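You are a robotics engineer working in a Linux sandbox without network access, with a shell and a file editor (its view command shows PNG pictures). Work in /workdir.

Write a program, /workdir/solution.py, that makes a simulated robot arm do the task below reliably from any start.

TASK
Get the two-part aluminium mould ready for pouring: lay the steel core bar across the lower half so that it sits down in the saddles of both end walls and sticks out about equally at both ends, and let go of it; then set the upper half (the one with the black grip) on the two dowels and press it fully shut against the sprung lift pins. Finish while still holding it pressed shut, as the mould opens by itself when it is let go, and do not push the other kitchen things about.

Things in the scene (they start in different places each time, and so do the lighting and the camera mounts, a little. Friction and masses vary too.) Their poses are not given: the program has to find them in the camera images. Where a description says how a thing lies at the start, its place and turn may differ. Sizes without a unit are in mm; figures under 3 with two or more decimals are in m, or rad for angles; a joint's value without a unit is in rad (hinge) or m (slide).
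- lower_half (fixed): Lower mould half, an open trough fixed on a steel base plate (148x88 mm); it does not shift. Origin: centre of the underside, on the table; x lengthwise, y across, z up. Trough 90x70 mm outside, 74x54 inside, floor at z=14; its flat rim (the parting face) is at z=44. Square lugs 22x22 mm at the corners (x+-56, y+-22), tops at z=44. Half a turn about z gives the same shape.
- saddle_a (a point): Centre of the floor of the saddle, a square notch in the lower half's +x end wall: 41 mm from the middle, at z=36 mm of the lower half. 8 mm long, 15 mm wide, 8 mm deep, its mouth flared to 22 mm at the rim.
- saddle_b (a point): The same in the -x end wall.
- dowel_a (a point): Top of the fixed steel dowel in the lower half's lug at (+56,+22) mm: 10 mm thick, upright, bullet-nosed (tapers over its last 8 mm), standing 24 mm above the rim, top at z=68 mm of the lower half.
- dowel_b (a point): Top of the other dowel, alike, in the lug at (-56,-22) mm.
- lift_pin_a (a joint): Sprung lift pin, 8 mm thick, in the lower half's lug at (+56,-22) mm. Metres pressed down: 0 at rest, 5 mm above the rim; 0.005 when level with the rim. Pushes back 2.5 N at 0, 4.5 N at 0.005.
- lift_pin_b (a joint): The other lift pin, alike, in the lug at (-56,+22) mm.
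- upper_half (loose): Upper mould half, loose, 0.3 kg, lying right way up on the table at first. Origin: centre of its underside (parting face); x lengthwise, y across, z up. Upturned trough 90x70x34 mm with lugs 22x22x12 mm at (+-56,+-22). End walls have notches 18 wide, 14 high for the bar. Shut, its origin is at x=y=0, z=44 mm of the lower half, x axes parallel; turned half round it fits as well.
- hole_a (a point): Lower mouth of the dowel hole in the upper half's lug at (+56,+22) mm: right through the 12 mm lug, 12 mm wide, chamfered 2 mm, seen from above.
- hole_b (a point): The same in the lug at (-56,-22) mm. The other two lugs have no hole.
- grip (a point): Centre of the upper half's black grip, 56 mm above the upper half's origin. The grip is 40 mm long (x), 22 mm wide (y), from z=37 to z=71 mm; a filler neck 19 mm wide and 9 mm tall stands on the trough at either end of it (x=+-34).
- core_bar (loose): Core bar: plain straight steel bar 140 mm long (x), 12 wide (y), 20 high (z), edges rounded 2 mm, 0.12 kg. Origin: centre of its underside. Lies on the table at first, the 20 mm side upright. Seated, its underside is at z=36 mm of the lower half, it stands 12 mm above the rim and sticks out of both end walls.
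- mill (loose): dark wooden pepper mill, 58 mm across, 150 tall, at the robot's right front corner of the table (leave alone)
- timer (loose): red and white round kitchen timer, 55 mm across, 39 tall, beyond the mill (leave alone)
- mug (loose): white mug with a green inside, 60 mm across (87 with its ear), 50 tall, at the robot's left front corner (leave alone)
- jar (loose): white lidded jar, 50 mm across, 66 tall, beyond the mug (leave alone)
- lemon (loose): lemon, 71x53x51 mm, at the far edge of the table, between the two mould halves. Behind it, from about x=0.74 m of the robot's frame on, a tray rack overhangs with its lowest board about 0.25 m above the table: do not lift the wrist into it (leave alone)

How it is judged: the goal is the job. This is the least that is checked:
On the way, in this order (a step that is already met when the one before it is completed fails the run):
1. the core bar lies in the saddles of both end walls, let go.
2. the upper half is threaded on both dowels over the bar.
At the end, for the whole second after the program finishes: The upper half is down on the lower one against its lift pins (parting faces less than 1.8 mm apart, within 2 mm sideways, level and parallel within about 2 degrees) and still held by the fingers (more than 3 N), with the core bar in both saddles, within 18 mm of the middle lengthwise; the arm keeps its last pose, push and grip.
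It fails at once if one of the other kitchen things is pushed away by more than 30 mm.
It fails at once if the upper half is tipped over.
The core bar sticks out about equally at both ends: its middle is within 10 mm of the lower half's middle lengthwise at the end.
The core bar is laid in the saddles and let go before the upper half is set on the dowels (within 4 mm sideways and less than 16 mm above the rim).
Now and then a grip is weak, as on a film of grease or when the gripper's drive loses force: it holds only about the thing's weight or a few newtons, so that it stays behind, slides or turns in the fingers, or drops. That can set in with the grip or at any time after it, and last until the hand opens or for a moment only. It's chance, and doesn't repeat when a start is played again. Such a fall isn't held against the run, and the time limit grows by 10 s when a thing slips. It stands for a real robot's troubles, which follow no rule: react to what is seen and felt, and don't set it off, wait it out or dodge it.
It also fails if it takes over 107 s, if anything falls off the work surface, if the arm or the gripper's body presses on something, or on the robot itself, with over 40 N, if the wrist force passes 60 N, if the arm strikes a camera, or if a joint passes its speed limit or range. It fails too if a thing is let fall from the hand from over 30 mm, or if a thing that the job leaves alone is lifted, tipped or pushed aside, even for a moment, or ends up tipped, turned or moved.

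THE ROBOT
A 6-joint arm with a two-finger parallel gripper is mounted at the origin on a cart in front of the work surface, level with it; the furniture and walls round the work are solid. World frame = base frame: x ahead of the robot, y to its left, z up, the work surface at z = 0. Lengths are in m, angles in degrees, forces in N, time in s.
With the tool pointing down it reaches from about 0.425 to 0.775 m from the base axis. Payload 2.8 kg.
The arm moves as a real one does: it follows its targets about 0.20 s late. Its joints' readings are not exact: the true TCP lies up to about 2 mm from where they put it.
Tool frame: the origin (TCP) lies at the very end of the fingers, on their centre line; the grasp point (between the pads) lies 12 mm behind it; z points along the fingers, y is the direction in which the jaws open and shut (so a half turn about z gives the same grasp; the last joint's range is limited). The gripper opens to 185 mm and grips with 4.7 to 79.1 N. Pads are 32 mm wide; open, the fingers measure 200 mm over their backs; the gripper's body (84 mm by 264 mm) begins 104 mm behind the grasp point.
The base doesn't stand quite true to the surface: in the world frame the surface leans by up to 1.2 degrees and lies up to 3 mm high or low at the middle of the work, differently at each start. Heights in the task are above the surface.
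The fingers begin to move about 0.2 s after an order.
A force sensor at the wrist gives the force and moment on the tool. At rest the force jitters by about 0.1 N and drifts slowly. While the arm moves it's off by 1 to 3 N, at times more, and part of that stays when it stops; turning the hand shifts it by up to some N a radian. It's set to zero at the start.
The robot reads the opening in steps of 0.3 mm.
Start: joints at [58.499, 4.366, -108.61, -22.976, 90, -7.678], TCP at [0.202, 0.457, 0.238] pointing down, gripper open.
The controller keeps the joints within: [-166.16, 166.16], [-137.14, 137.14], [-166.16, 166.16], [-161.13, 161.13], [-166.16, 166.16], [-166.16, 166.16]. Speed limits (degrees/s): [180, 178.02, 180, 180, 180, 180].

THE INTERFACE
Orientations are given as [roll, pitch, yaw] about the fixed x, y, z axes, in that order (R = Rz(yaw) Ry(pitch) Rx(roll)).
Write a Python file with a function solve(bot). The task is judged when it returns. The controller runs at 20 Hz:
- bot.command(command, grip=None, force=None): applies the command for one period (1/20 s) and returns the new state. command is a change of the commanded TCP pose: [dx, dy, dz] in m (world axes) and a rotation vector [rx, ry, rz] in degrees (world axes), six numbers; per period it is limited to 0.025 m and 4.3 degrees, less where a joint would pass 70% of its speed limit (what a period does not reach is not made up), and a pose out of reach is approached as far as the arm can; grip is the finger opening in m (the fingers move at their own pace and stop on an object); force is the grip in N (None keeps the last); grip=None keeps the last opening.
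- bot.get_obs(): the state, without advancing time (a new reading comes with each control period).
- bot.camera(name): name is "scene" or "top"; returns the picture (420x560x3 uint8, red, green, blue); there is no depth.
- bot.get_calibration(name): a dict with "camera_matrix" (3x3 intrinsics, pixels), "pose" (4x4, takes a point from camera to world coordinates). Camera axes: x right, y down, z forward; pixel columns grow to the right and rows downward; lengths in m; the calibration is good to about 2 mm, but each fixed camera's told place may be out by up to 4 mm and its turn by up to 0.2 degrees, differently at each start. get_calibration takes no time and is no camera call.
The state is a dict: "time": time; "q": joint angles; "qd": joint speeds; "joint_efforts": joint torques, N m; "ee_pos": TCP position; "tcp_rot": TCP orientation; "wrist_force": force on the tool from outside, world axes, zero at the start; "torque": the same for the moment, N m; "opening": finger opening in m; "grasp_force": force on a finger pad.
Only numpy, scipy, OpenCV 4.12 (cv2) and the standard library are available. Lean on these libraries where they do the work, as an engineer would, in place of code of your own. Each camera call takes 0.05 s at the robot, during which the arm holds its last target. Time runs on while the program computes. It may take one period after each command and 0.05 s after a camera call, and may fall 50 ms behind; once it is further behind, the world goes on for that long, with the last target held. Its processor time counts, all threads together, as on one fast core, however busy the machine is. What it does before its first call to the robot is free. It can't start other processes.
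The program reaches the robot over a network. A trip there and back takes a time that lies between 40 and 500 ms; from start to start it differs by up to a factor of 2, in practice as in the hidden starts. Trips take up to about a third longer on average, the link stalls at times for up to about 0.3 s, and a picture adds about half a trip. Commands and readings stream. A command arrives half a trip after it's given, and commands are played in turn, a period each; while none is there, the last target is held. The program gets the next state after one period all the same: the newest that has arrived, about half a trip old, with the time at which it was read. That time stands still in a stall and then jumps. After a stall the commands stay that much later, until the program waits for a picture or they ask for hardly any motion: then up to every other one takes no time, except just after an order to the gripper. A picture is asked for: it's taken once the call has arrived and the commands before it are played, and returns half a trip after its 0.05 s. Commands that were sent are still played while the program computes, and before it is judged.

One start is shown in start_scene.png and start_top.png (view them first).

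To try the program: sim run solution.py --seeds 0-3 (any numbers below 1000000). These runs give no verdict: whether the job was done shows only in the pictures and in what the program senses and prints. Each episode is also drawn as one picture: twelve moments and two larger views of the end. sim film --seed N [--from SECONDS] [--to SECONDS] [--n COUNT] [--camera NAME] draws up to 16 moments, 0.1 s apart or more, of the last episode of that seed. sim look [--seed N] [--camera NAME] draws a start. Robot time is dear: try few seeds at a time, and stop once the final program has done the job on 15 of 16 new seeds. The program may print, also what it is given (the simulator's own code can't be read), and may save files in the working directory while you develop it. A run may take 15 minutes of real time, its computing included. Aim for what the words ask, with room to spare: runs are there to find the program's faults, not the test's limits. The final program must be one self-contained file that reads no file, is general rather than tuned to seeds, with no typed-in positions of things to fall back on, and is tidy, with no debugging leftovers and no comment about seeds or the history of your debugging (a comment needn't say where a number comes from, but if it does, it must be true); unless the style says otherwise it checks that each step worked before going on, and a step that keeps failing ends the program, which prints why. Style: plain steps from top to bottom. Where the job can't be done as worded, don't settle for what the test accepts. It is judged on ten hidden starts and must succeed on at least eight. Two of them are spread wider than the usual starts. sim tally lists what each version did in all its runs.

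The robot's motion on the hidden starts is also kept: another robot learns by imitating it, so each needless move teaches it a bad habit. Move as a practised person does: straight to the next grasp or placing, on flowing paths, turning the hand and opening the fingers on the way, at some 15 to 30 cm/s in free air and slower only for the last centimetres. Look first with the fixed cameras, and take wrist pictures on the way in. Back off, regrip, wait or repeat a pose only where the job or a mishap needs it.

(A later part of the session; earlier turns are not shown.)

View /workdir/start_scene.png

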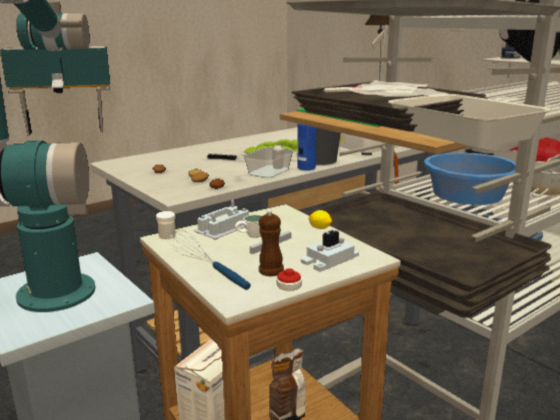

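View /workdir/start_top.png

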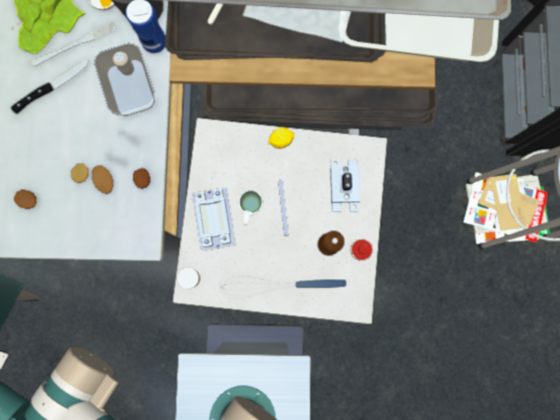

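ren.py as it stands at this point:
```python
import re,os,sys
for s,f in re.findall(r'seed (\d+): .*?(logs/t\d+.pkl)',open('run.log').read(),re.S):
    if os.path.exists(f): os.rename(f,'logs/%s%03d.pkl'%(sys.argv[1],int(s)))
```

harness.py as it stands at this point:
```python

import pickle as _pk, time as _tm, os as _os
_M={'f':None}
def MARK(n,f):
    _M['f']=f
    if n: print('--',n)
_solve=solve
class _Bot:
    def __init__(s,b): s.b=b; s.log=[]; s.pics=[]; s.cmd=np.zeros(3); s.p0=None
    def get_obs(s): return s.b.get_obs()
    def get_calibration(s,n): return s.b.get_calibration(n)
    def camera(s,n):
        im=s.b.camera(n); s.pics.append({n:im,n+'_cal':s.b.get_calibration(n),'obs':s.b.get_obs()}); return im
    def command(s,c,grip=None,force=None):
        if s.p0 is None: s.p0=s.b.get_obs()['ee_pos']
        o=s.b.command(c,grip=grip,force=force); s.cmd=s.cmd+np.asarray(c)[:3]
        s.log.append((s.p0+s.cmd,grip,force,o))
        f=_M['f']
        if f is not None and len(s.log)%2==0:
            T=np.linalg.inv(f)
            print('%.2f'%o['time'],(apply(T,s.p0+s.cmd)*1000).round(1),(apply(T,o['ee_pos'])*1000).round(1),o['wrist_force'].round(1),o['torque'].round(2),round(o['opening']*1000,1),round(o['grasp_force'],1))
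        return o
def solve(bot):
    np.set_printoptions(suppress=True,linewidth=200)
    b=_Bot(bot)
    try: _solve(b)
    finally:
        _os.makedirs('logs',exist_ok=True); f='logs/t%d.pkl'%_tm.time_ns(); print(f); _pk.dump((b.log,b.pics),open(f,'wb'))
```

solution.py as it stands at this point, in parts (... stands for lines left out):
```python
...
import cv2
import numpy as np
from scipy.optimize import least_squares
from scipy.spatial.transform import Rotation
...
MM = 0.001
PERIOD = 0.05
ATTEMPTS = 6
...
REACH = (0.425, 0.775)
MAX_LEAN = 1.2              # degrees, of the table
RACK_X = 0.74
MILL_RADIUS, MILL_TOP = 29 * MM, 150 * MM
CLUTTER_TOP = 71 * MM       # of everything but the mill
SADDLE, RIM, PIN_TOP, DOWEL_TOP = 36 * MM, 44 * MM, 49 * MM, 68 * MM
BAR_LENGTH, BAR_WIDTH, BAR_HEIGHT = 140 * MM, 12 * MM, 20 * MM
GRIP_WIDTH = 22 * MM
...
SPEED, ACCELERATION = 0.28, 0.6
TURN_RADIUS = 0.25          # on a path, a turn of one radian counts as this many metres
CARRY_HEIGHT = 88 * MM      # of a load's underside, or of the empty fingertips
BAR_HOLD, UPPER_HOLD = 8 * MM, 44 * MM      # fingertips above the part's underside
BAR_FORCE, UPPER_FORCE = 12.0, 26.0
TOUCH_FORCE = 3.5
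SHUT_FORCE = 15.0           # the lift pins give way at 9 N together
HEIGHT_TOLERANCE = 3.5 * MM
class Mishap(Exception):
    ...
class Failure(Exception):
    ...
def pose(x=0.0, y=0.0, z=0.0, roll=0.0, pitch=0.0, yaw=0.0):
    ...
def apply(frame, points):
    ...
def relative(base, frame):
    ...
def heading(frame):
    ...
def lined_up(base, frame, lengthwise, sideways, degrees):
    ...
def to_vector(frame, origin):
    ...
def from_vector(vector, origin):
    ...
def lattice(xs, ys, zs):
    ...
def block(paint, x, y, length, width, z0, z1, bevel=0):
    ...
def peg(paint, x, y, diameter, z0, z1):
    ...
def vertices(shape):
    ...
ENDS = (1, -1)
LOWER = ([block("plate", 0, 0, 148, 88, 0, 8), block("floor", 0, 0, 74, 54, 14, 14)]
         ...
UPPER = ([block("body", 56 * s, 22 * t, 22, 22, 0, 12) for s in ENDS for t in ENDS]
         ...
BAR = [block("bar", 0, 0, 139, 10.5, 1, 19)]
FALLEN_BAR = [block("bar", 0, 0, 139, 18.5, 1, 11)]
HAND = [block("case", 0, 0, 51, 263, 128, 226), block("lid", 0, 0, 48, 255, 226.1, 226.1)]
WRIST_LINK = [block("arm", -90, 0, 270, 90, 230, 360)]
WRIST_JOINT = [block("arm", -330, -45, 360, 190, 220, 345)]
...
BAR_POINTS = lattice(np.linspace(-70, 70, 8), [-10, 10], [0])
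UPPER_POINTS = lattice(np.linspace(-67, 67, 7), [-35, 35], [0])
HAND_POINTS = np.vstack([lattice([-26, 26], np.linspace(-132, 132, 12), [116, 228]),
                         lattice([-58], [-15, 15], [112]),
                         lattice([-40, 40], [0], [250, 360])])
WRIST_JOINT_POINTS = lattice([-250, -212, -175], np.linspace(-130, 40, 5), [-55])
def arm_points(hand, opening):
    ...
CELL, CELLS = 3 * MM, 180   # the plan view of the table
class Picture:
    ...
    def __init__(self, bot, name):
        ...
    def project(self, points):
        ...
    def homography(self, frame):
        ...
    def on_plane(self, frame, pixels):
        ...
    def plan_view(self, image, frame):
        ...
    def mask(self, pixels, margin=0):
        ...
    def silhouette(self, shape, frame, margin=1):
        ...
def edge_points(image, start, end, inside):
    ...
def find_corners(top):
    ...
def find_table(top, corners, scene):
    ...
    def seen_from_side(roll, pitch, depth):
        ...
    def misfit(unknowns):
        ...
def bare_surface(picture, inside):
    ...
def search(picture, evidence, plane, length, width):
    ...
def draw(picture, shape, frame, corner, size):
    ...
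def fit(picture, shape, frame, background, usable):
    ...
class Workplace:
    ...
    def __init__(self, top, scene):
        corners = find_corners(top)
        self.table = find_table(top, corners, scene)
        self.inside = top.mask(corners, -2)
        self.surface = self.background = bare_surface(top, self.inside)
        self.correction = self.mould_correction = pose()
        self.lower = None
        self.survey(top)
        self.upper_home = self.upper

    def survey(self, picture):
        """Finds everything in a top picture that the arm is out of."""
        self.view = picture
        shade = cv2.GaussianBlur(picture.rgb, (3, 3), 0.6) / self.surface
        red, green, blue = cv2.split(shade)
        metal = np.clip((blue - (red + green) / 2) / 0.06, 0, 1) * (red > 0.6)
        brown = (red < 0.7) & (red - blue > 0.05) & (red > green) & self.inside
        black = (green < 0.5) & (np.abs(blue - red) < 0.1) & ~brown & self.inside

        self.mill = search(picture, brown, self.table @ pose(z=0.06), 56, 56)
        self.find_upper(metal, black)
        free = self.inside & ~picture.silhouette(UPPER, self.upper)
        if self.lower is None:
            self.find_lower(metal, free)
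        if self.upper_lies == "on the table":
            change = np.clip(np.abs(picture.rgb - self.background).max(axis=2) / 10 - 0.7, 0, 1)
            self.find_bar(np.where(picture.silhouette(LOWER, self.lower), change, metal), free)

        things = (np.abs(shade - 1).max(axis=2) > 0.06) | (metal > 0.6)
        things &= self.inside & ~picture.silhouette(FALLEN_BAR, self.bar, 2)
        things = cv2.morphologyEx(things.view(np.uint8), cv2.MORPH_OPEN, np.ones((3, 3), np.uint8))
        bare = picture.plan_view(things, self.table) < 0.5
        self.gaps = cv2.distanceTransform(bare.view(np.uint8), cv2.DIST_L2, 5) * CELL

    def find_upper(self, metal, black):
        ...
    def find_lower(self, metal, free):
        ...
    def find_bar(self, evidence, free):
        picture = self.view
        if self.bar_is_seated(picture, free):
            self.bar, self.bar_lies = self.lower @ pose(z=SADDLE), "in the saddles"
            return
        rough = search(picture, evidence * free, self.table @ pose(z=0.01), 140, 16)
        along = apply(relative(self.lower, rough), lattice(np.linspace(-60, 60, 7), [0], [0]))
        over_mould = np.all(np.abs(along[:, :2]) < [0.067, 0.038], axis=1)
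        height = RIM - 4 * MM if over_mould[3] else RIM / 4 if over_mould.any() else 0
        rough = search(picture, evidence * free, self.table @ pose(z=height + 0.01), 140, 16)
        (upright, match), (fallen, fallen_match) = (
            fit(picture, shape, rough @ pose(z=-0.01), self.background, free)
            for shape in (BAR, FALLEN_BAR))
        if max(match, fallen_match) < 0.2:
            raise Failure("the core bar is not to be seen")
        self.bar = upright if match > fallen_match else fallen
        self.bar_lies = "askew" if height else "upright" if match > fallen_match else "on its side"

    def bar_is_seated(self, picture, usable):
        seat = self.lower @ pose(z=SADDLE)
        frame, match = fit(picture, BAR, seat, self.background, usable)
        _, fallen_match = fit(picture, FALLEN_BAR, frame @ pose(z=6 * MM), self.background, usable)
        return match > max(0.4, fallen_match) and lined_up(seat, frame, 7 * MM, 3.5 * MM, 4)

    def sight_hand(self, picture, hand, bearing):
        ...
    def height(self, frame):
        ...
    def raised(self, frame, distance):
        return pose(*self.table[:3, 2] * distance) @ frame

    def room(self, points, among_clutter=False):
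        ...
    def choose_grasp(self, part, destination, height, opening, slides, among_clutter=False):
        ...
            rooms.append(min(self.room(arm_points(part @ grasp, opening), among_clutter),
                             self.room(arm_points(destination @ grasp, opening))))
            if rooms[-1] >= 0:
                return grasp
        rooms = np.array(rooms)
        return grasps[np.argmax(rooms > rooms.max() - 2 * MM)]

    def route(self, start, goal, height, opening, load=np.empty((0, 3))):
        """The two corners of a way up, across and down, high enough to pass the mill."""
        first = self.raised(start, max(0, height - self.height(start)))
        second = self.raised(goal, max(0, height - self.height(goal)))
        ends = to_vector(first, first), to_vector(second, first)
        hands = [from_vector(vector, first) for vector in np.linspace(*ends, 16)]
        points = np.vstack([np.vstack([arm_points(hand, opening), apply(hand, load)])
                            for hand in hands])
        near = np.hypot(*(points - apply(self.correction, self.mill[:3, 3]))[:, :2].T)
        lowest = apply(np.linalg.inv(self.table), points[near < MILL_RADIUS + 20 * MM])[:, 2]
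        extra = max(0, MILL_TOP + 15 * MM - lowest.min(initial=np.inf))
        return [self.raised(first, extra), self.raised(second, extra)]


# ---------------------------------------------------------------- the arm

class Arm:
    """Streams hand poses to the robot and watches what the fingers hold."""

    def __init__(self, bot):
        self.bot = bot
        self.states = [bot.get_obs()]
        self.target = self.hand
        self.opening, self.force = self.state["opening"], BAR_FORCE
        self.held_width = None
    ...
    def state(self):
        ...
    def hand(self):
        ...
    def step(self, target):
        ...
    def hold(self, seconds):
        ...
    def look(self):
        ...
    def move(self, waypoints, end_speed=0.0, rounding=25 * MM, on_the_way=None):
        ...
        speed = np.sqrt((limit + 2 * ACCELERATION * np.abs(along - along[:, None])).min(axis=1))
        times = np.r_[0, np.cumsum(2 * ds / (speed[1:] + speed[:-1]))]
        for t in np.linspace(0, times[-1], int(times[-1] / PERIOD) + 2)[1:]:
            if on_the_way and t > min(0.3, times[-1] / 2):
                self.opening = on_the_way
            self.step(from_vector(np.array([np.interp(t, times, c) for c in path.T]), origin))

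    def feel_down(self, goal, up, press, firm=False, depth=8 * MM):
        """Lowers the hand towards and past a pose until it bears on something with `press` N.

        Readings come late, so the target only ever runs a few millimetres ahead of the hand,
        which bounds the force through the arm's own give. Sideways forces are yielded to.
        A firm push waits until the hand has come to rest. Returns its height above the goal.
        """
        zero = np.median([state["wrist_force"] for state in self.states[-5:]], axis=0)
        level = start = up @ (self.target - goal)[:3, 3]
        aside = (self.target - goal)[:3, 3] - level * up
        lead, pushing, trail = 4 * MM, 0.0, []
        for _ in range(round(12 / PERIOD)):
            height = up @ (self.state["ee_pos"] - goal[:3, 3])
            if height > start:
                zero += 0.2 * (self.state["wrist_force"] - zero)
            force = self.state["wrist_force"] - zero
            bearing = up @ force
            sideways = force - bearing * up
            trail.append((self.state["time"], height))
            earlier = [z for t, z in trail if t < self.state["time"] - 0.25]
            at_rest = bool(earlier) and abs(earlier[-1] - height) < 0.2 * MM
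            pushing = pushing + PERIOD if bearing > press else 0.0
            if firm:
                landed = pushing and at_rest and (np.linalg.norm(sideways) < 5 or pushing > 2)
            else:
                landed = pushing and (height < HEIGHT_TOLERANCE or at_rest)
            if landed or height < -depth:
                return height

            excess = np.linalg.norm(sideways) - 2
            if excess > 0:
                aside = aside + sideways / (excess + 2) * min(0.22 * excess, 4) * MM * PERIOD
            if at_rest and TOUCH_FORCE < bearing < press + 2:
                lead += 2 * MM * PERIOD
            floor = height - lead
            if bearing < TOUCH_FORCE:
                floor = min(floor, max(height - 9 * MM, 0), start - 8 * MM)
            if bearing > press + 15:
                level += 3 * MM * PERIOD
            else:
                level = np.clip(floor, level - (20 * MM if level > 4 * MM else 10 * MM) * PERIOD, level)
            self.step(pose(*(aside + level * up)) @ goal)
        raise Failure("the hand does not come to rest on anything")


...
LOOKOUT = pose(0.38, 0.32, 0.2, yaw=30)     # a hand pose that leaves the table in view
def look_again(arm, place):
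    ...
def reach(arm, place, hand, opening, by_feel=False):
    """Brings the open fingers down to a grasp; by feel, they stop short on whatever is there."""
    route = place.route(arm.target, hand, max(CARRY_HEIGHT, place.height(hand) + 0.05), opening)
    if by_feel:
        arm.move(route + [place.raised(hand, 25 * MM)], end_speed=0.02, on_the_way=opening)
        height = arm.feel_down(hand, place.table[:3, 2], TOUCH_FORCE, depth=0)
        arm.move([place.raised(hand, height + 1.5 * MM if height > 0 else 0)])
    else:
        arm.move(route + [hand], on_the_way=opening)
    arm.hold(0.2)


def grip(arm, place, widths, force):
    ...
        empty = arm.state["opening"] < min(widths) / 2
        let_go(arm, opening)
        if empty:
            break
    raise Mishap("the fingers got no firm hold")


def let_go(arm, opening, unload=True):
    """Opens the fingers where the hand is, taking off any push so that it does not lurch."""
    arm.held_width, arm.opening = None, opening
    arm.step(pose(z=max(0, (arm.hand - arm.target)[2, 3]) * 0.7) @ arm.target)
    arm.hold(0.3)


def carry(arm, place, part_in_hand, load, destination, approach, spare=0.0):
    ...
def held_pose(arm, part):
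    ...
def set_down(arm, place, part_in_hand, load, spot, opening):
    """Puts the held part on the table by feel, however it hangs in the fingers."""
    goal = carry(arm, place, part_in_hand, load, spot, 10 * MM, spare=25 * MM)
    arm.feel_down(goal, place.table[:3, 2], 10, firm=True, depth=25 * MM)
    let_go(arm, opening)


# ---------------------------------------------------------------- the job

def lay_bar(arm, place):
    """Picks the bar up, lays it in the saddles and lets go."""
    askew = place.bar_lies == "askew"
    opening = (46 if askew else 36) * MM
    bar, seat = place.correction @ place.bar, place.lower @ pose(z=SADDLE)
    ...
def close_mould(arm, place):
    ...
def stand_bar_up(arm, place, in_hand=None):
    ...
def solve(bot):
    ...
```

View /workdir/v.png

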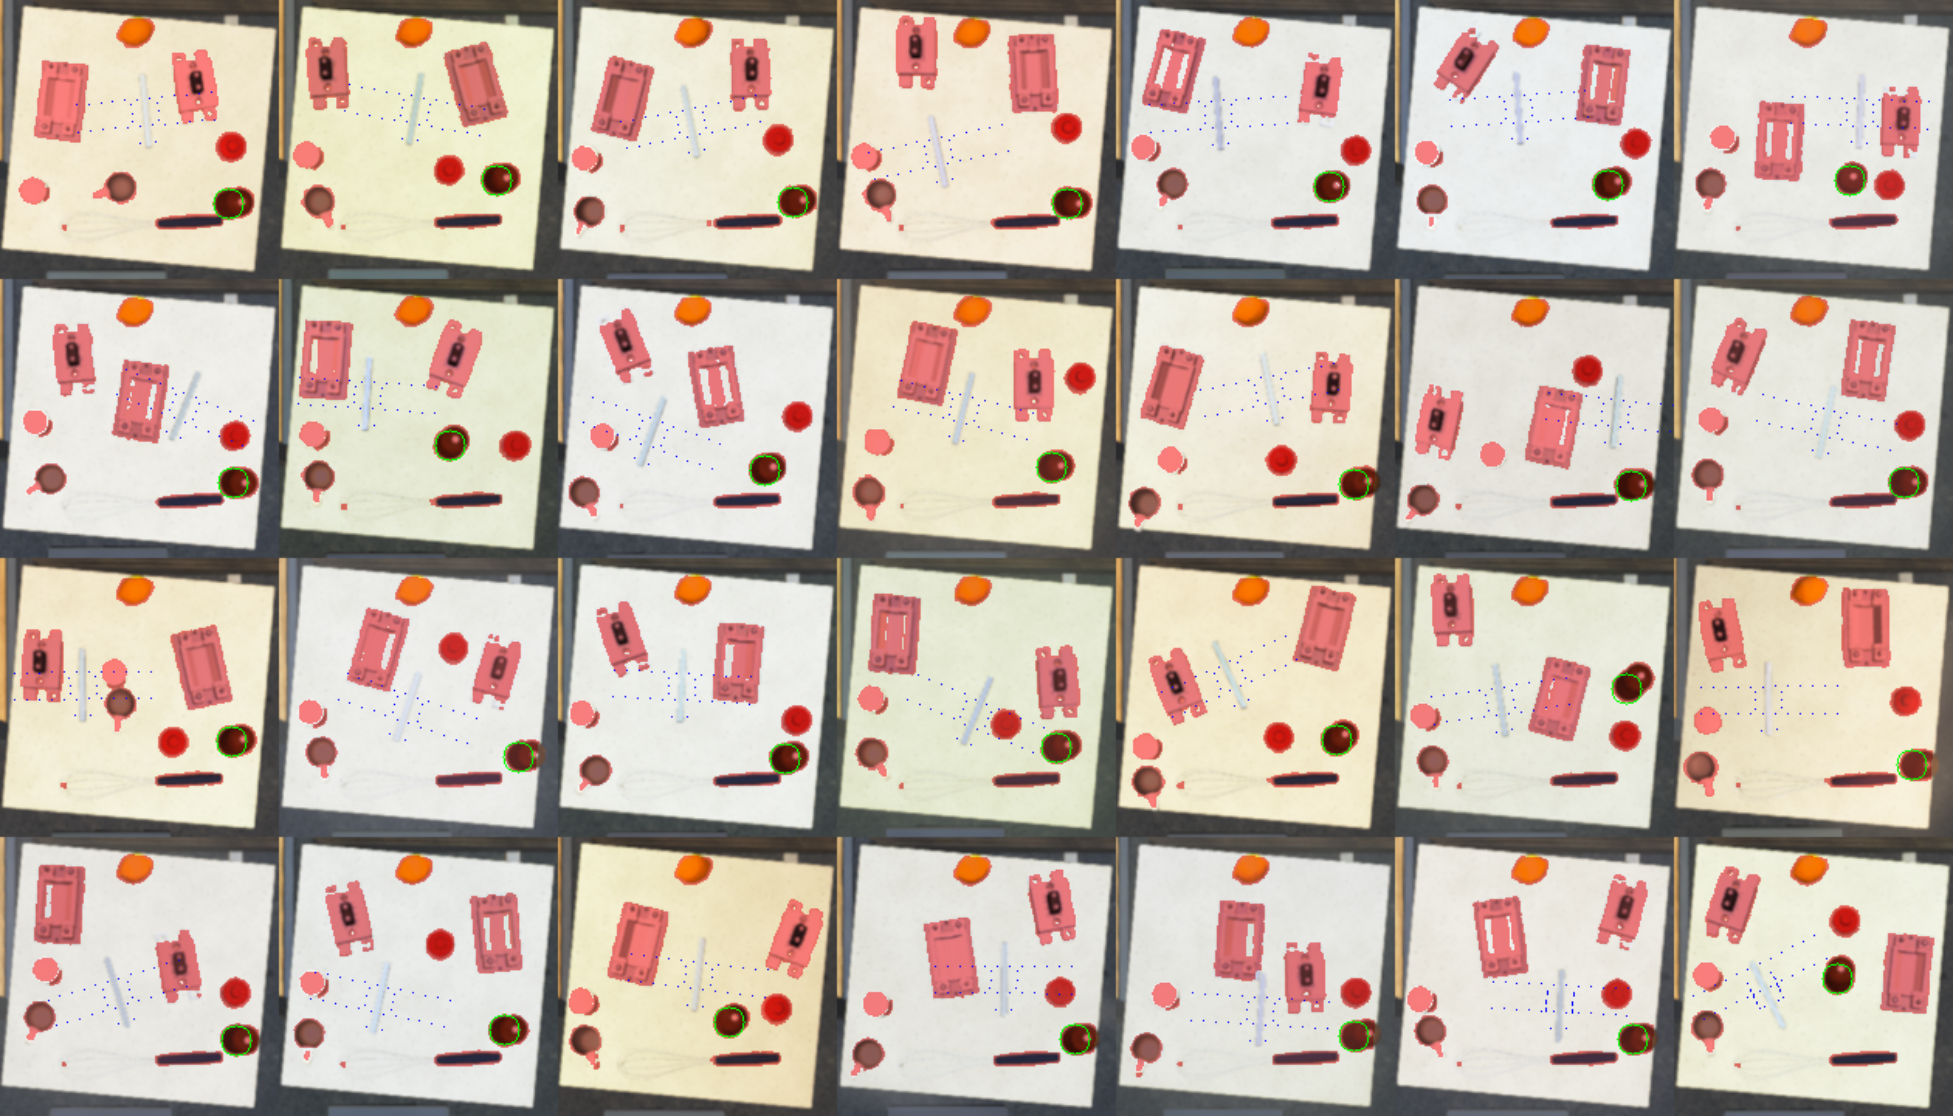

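```bash
cd /workdir; python3 - <<'E'
s=open('solution.py').read()
def rep(a,b):
    global s
    assert s.count(a)==1,a
    s=s.replace(a,b)
def between(a,b,new):
    global s
    i=s.index(a);j=s.index(b,i) if b else len(s);s=s[:i]+new+s[j:]
between("        (upright, match), (fallen, fallen_match) = (","    def bar_is_seated",'''        self.bar, match = max((fit(picture, shape, rough @ pose(z=-0.01), self.background, free)
                               for shape in (BAR, FALLEN_BAR)), key=lambda result: result[1])
        self.bar_lies = "askew" if height else "on the table"
        if match < 0.2:
            raise Failure("the core bar is not to be seen")

''')
rep('''        things &= self.inside & ~picture.silhouette(FALLEN_BAR, self.bar, 2)
''','''        things = things & ~picture.silhouette(FALLEN_BAR, self.bar, 2) | ~self.inside
''')
between("    def route(self","# ---------------------------------------------------------------- the arm",'''    def route(self, start, goal, height, opening, load=np.empty((0, 3))):
        """Waypoints for crossing from over start to over goal, round the base, above the mill."""
        first = self.raised(start, max(0, height - self.height(start)))
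        last = self.raised(goal, max(0, height - self.height(goal)))
        line = np.linspace(to_vector(first, first), to_vector(last, first), 16)
        radius = np.hypot(line[:, 0], line[:, 1])
        arch = np.sin(np.linspace(0, np.pi, 16))
        bulge = max(0, *((min(REACH[0], radius[0], radius[-1]) - radius)[1:-1] / arch[1:-1]))
        line[:, :2] *= (1 + bulge * arch / radius)[:, None]
        hands = [from_vector(vector, first) for vector in line]

        points = np.vstack([np.vstack([arm_points(hand, opening), apply(hand, load)])
                            for hand in hands])
        x, y, z = apply(np.linalg.inv(self.correction @ self.mill), points).T
        lowest = z[np.hypot(x, y) < MILL_RADIUS + 20 * MM].min(initial=np.inf)
        extra = max(0, MILL_TOP + 15 * MM - lowest)
        return [self.raised(hand, extra) for hand in hands[::3 if bulge else 15]]


''')
rep("self.mill = search(picture, brown, self.table @ pose(z=0.06), 56, 56)","self.mill = search(picture, brown, self.table @ pose(z=0.06), 56, 56) @ pose(z=-0.06)")
between("    def feel_down","        zero = np.median",'''    def feel_down(self, goal, up, press=TOUCH_FORCE, landing=-np.inf, depth=8 * MM):
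        """Lowers the hand to a pose and up to `depth` past it, until it bears with `press` N.

        Readings come late, so the target only ever runs a few millimetres ahead of the hand,
        which bounds the force through the arm's own give. Sideways forces are yielded to.
        Below the `landing` height the first touch will do; above it the hand pushes on until
        it is at rest. Returns the hand's height above the pose.
        """
''')
between("            if firm:","            excess =",'''            settled = at_rest and (np.linalg.norm(sideways) < 5 or pushing > 2)
            if (pushing and (height < landing or settled)) or height < -depth:
                return height

''')
rep("max(height - 9 * MM, 0)","max(height - 7.5 * MM, 0)")
rep("height = arm.feel_down(hand, place.table[:3, 2], TOUCH_FORCE, depth=0)","height = arm.feel_down(hand, place.up, landing=np.inf, depth=0)")
rep("def let_go(arm, opening, unload=True):","def let_go(arm, opening):")
rep("arm.feel_down(goal, place.table[:3, 2], 10, firm=True, depth=25 * MM)","arm.feel_down(goal, place.up, press=8, depth=25 * MM)")
rep("        self.inside = top.mask(corners, -2)\n","        self.up = self.table[:3, 2]\n        self.inside = top.mask(corners, -2)\n")
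rep("pose(*self.table[:3, 2] * distance)","pose(*self.up * distance)")
between("# ---------------------------------------------------------------- the job",None,'''# ---------------------------------------------------------------- after a fall

END_OPENING = BAR_LENGTH + 22 * MM


def tipping_poses(spot, side):
    """Hand poses that take a fallen bar by its ends, lift it, tip it upright and set it down."""
    across = spot @ pose(yaw=90 * side)
    take = pose(4 * MM, 0, 12 * MM, pitch=-40)
    turns = [(30, 0), (34, 28), (34, 57), (34, 85), (17, 85)]
    return [across @ take] + [across @ pose(z=z * MM, pitch=turn) @ pose(z=-BAR_WIDTH / 2) @ take
                              for z, turn in turns]


def tipping_place(place):
    """The nearest free spot on the table, and the side, with room to tip the bar up."""
    bar = relative(place.table, place.bar)
    options = [(0, *bar[:2, 3], heading(bar))] if place.bar_lies == "on the table" else []
    options += [(np.hypot(x - bar[0, 3], y - bar[1, 3]) + abs(yaw - heading(bar)) * MM, x, y, yaw)
                for x in np.arange(-0.2, 0.2, 0.015) for y in np.arange(-0.2, 0.2, 0.015)
                for yaw in range(-40, 41, 10)]
    footprint = lattice(np.linspace(-90, 90, 10), [-20, 0, 20], [0])
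    for _, x, y, yaw in sorted(options):
        spot = place.correction @ place.table @ pose(x, y, yaw=yaw)
        off_radial = heading(spot) - np.degrees(np.arctan2(spot[1, 3], spot[0, 3]))
        if np.hypot(*spot[:2, 3]) < REACH[0] + 0.02 or abs(off_radial) > 30:
            continue
        if place.room(apply(spot, footprint), among_clutter=True) < 0:
            continue
        for side in ENDS:
            if all(place.room(arm_points(hand, END_OPENING), among_clutter=True) >= 0
                   for hand in [*tipping_poses(spot, side), spot @ pose(z=BAR_HOLD)]):
                return spot, side
    raise Failure("the bar lies on its side and there is no room to tip it up")


def stand_bar_up(arm, place, in_hand):
    """The held bar is on its side, too wide for the saddles: stands it up on the table."""
    spot, side = tipping_place(place)
    if place.bar_lies == "on the table" and lined_up(spot, place.correction @ place.bar, MM, MM, 1):
        spot = arm.hand @ in_hand
        let_go(arm, 36 * MM)
    else:
        set_down(arm, place, in_hand, BAR_POINTS, spot, 36 * MM)
    take, *tipping, put = tipping_poses(spot, side)
    reach(arm, place, place.raised(take, -7 * MM), END_OPENING, by_feel=True)
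    grip(arm, place, [BAR_LENGTH], UPPER_FORCE)
    felt = arm.hand @ np.linalg.inv(take)
    arm.move([felt @ hand for hand in tipping], end_speed=0.02, rounding=10 * MM)
    arm.feel_down(felt @ put, place.up, landing=np.inf)
    let_go(arm, END_OPENING)


def set_upper_aside(arm, place):
    """Takes the upper half from where it fell askew back to its place on the table."""
    opening = 56 * MM
    reach(arm, place, place.correction @ place.upper @ pose(z=UPPER_HOLD), opening, by_feel=True)
    grip(arm, place, [GRIP_WIDTH], UPPER_FORCE)
    home = place.correction @ place.upper_home
    set_down(arm, place, pose(z=-UPPER_HOLD), UPPER_POINTS, home, opening)


# ---------------------------------------------------------------- the job

def lay_bar(arm, place):
    """Picks the bar up, lays it in the saddles and lets go."""
    askew = place.bar_lies == "askew"
    opening = (46 if askew else 36) * MM
    bar, seat = place.correction @ place.bar, place.lower @ pose(z=SADDLE)
    grasp = place.choose_grasp(bar, place.correction @ seat, 4 * MM if askew else BAR_HOLD, opening,
                               slides=range(-15, 16, 5), among_clutter=not askew)
    reach(arm, place, bar @ grasp, opening, by_feel=askew)
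    grip(arm, place, (BAR_WIDTH, BAR_HEIGHT), BAR_FORCE)
    in_hand = held_pose(arm, place.correction @ place.bar)
    if arm.held_width == BAR_HEIGHT:
        stand_bar_up(arm, place, in_hand)
        raise Mishap("the bar had fallen on its side")

    goal = carry(arm, place, in_hand, BAR_POINTS, place.correction @ seat, 13 * MM,
                 spare=20 * MM if askew else 0)
    height = arm.feel_down(goal, place.up, landing=-np.inf if askew else HEIGHT_TOLERANCE)
    let_go(arm, 28 * MM)
    place.sight_hand(arm.look(), arm.hand, arm.state["q"][0])
    place.mould_correction = place.correction
    if askew or abs(height) > HEIGHT_TOLERANCE:
        raise Mishap("the bar was not felt to land in the saddles")


def close_mould(arm, place):
    """Picks the upper half up, threads it on the dowels and presses it shut."""
    opening, depth = 42 * MM, 16 * MM
    shut = place.mould_correction @ place.lower @ pose(z=RIM)
    upper = place.correction @ place.upper
    grasp = place.choose_grasp(upper, shut, UPPER_HOLD, opening, slides=[0])
    reach(arm, place, upper @ grasp, opening)
    picture, visible = grip(arm, place, [GRIP_WIDTH], UPPER_FORCE)
    in_hand = held_pose(arm, place.correction @ place.upper)

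    if place.upper_lies == "on the dowels":
        goal = place.raised(arm.hand, RIM - PIN_TOP)
    else:
        in_view = visible[picture.silhouette(BAR, place.lower @ pose(z=SADDLE))].mean()
        if in_view > 0.5 and not place.bar_is_seated(picture, visible):
            let_go(arm, opening)
            raise Mishap("the bar is not seen in the saddles")
        goal = carry(arm, place, in_hand, UPPER_POINTS, shut, DOWEL_TOP - RIM + 9 * MM)

    height = arm.feel_down(goal, place.up, press=SHUT_FORCE, depth=depth)
    if height > DOWEL_TOP - RIM - 6 * MM:
        set_down(arm, place, in_hand, UPPER_POINTS, place.correction @ place.upper_home, opening)
        raise Mishap("the upper half stopped on top of the dowels")
    if not -depth < height < HEIGHT_TOLERANCE or arm.state["grasp_force"] < UPPER_FORCE / 3:
        let_go(arm, opening)
        raise Mishap("the upper half is not firmly held shut")


def solve(bot):
    try:
        place = Workplace(Picture(bot, "top"), Picture(bot, "scene"))
        arm = Arm(bot)
        for _ in range(ATTEMPTS):
            try:
                if place.upper_lies == "askew":
                    set_upper_aside(arm, place)
                    raise Mishap("the upper half had fallen askew")
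                if place.bar_lies != "in the saddles":
                    lay_bar(arm, place)
                close_mould(arm, place)
                print("The mould is held shut over the core bar.")
                return
            except Mishap as mishap:
                print(f"Looking again: {mishap}.")
                look_again(arm, place)
        raise Failure(f"still not done after {ATTEMPTS} attempts")
    except Failure as failure:
        print(f"Stopping: {failure}.")
''')
open('solution.py','w').write(s)
E
cat > harness.py <<'E'

import pickle as _pk, time as _tm, os as _os
_solve=solve; _fd=Arm.feel_down; _fit=fit; _sv=Workplace.survey; _gr=grip
_EV=[]
def _feel(s,goal,up,*a,**k):
    i=len(s.states); z=np.median([x['wrist_force'] for x in s.states[-5:]],axis=0); h=_fd(s,goal,up,*a,**k)
    F=np.array([x['wrist_force'] for x in s.states[i:]] or [z])-z
    print('  feel t=%.1f..%.1f h=%.1f'%(s.states[i-1]['time'],s.state['time'],h*1000),'Fend',F[-1].round(1),'maxlat %.1f'%np.hypot(F[:,0],F[:,1]).max(),'off',(relative(goal,s.hand)[:2,3]*1000).round(1),'grip %.1f'%s.state['grasp_force'])
    _EV.append(('feel',s.states[i-1]['time'],s.state['time'],goal)); return h
Arm.feel_down=_feel
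def fit(p,shape,fr,*a):
    r=_fit(p,shape,fr,*a)
    if shape is HAND: print('  hand',((r[0]-fr)[:2,3]*1000).round(1),'%.2f m%.2f'%(heading(relative(fr,r[0])),r[1]),'at',fr[:2,3].round(2))
    elif _EV and shape is not FALLEN_BAR or (_EV and r[1]>.2): print('  fit',{id(BAR):'bar',id(FALLEN_BAR):'fallen',id(UPPER):'upper'}.get(id(shape)),(relative(fr,r[0])[:2,3]*1000).round(1),'%.1f m%.2f'%(heading(relative(fr,r[0])),r[1]))
    return r
def _survey(s,p):
    _sv(s,p); print('  survey: upper',s.upper_lies,s.upper[:2,3].round(3),round(heading(s.upper)),'bar',s.bar_lies,s.bar[:2,3].round(3),round(heading(s.bar))); _EV.append(('survey',))
Workplace.survey=_survey
class _Bot:
    def __init__(s,b): s.b=b; s.log=[]; s.pics=[]; s.cmd=np.zeros(3); s.p0=None
    def get_obs(s): return s.b.get_obs()
    def get_calibration(s,n): return s.b.get_calibration(n)
    def camera(s,n):
        im=s.b.camera(n); s.pics.append({n:im,n+'_cal':s.b.get_calibration(n),'obs':s.b.get_obs()}); return im
    def command(s,c,grip=None,force=None):
        if s.p0 is None: s.p0=s.b.get_obs()['ee_pos']
        if 'INJECT' in globals(): grip,force=INJECT(s,grip,force)
        o=s.b.command(c,grip=grip,force=force); s.cmd=s.cmd+np.asarray(c)[:3]
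        s.log.append((s.p0+s.cmd,grip,force,o))
        return o
def solve(bot):
    np.set_printoptions(suppress=True,linewidth=200); _EV.clear()
    b=_Bot(bot)
    try:
        _solve(b)
        f=b.log[-1][3]['wrist_force']
        for n in('top','scene'): b.camera(n)
        print('  end force',f.round(1),'->',bot.get_obs()['wrist_force'].round(1),'grip %.1f'%bot.get_obs()['grasp_force'])
    finally:
        _os.makedirs('logs',exist_ok=True); f='logs/t%d.pkl'%_tm.time_ns(); print(f); _pk.dump((b.log,b.pics,_EV),open(f,'wb'))
E
sed -i 's/^log,pics=/log,pics,*_=/' pl.py
cat > go.sh <<'E'
cat solution.py harness.py $3 > dev.py; sim run dev.py --seeds $2 > run.log; python3 ren.py $1; grep -v "printed:\|logs/t" run.log | sed 's/peaks (.*): //'
E
sh go.sh b 2-7
```

```text
seed 2: ran (20.37 s, 0.53 s of it while the program computed)
  {'wrist_N': 42.91, 'joint_speed': 0.32}
      survey: upper on the table [ 0.612 -0.185] 2 bar on the table [ 0.52  -0.072] 11
      hand [4.2 1.9] -0.05 m0.98 at [ 0.52 -0.07]
      feel t=7.1..8.7 h=-0.7 Fend [-1.8 -0.8  4.2] maxlat 1.9 off [0.2 0.2] grip 12.0
      hand [4.6 2.6] -0.04 m0.97 at [0.56 0.06]
      hand [4.6 1.1] -0.14 m0.99 at [ 0.61 -0.19]
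      fit bar [1.6 0.7] -0.0 m0.95
      fit fallen [ 0.6 -3.2] -0.4 m0.50
      feel t=14.2..18.3 h=-1.1 Fend [-0.3  0.9 27.6] maxlat 22.0 off [1.6 0.9] grip 26.0
    The mould is held shut over the core bar.
      end force [-1.8  0.5 25.5] -> [ 2.5 -0.9 15.4] grip 26.0
seed 3: ran (22.03 s, 0.52 s of it while the program computed)
  {'wrist_N': 41.25, 'joint_speed': 0.27}
      survey: upper on the table [0.651 0.023] -1 bar on the table [ 0.46  -0.016] 12
      hand [ 0.8 -2. ] 0.01 m0.97 at [ 0.46 -0.02]
      feel t=7.5..9.4 h=-0.3 Fend [-1.6  0.8  4.5] maxlat 1.8 off [ 0.3 -0.1] grip 12.0
      hand [ 2.2 -2.1] 0.06 m0.99 at [ 0.61 -0.2 ]
      hand [ 1.2 -1.3] 0.12 m0.99 at [0.65 0.03]
      fit bar [ 2.1 -0.8] 0.2 m0.87
      fit fallen [-0.3 -3.3] -0.1 m0.59
      feel t=15.0..19.7 h=0.0 Fend [-1.6  1.4 30.2] maxlat 22.1 off [ 1.3 -0.7] grip 26.0
    The mould is held shut over the core bar.
      end force [-1.7 -0.  26.6] -> [ 2.9 -2.6 17. ] grip 26.0
seed 4: ran (21.57 s, 0.57 s of it while the program computed)
  {'wrist_N': 33.81, 'joint_speed': 0.25}
      survey: upper on the table [ 0.574 -0.207] -8 bar on the table [ 0.529 -0.012] 4
      hand [-2.   3.4] -0.10 m0.98 at [ 0.53 -0.01]
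      feel t=7.2..8.9 h=0.1 Fend [-1.2 -0.   3.9] maxlat 1.2 off [0.3 0.2] grip 12.0
      hand [-1.4  3.7] 0.00 m0.97 at [0.61 0.07]
      hand [-2.7  3.8] -0.32 m0.99 at [ 0.58 -0.21]
      fit bar [1.8 1.1] -0.4 m0.98
      fit fallen [ 0.4 -3.3] -0.0 m0.67
      feel t=14.8..19.3 h=0.4 Fend [-2.9 -2.3 30.5] maxlat 14.2 off [1.9 0.7] grip 26.0
    The mould is held shut over the core bar.
      end force [-2.6  1.1 27.6] -> [ 4.4  3.5 16.6] grip 26.0
seed 5: ran (22.03 s, 0.58 s of it while the program computed)
  {'wrist_N': 23.95, 'joint_speed': 0.27}
      survey: upper on the table [0.627 0.046] -34 bar on the table [ 0.543 -0.055] 4
      hand [0.5 1.1] -0.23 m0.97 at [ 0.54 -0.06]
      feel t=7.5..9.5 h=-0.3 Fend [-0.9  1.1  5.6] maxlat 1.5 off [0.7 0.2] grip 12.0
      hand [0.6 0.7] -0.19 m0.98 at [ 0.59 -0.22]
      hand [1.1 1.5] -0.16 m0.98 at [0.63 0.04]
      fit bar [0.9 0.4] -0.3 m0.92
      fit fallen [0.4 2.3] -0.1 m0.63
      feel t=15.6..19.6 h=-0.2 Fend [-1.8  1.2 17. ] maxlat 2.2 off [ 1.1 -0.2] grip 26.0
    The mould is held shut over the core bar.
      end force [ 0.2  0.1 14.1] -> [ 2.1 -2.5  4.1] grip 26.0
seed 6: ran (23.57 s, 0.48 s of it while the program computed)
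  {'wrist_N': 50.72, 'joint_speed': 0.29}
      survey: upper on the table [ 0.516 -0.254] -2 bar on the table [ 0.535 -0.177] -2
      hand [0.6 0.9] 0.14 m0.98 at [ 0.54 -0.18]
      feel t=8.3..10.1 h=0.3 Fend [-0.6  0.1  5.5] maxlat 0.8 off [0.6 0.4] grip 12.0
      hand [0.2 0.8] 0.08 m0.96 at [ 0.48 -0.02]
      hand [0.8 0.7] 0.18 m0.99 at [ 0.52 -0.26]
      fit bar [ 2.1 -0.4] 0.2 m0.86
      fit fallen [ 0.4 -1.9] 0.2 m0.67
      feel t=16.4..21.1 h=0.3 Fend [-2.2 -2.5 28.2] maxlat 25.1 off [1.8 0.2] grip 26.0
    The mould is held shut over the core bar.
      end force [-0.6 -5.1 26.5] -> [11.  -7.1  3.5] grip 26.0
seed 7: ran (20.02 s, 0.5 s of it while the program computed)
  {'wrist_N': 39.62, 'joint_speed': 0.21}
      survey: upper on the table [0.597 0.039] 5 bar on the table [ 0.505 -0.174] -22
      hand [-0.3  0.2] -0.10 m0.97 at [ 0.51 -0.17]
      feel t=7.4..9.1 h=-0.3 Fend [-1.5 -0.2  6.4] maxlat 1.5 off [0.7 0.5] grip 12.0
      hand [-0.5  0.4] 0.14 m0.97 at [ 0.52 -0.09]
      hand [-1.   1.1] 0.37 m0.98 at [0.6  0.04]
      fit bar [2.5 0.3] 0.2 m0.93
      fit fallen [-0.3 -0.1] 0.3 m0.78
      feel t=14.1..17.9 h=3.5 Fend [-2.8  3.1 21.9] maxlat 25.7 off [0.9 0.3] grip 26.0
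    The mould is held shut over the core bar.
      end force [-3.6  0.7 18.2] -> [ 0.7 -1.4 16.4] grip 26.0
seed 2 drawn, picture: /workdir/pics/film_41_2.png
seed 3 drawn, picture: /workdir/pics/film_41_3.png
seed 4 drawn, picture: /workdir/pics/film_41_4.png
seed 5 drawn, picture: /workdir/pics/film_41_5.png
seed 6 drawn, picture: /workdir/pics/film_41_6.png
seed 7 drawn, picture: /workdir/pics/film_41_7.png
6 run
```

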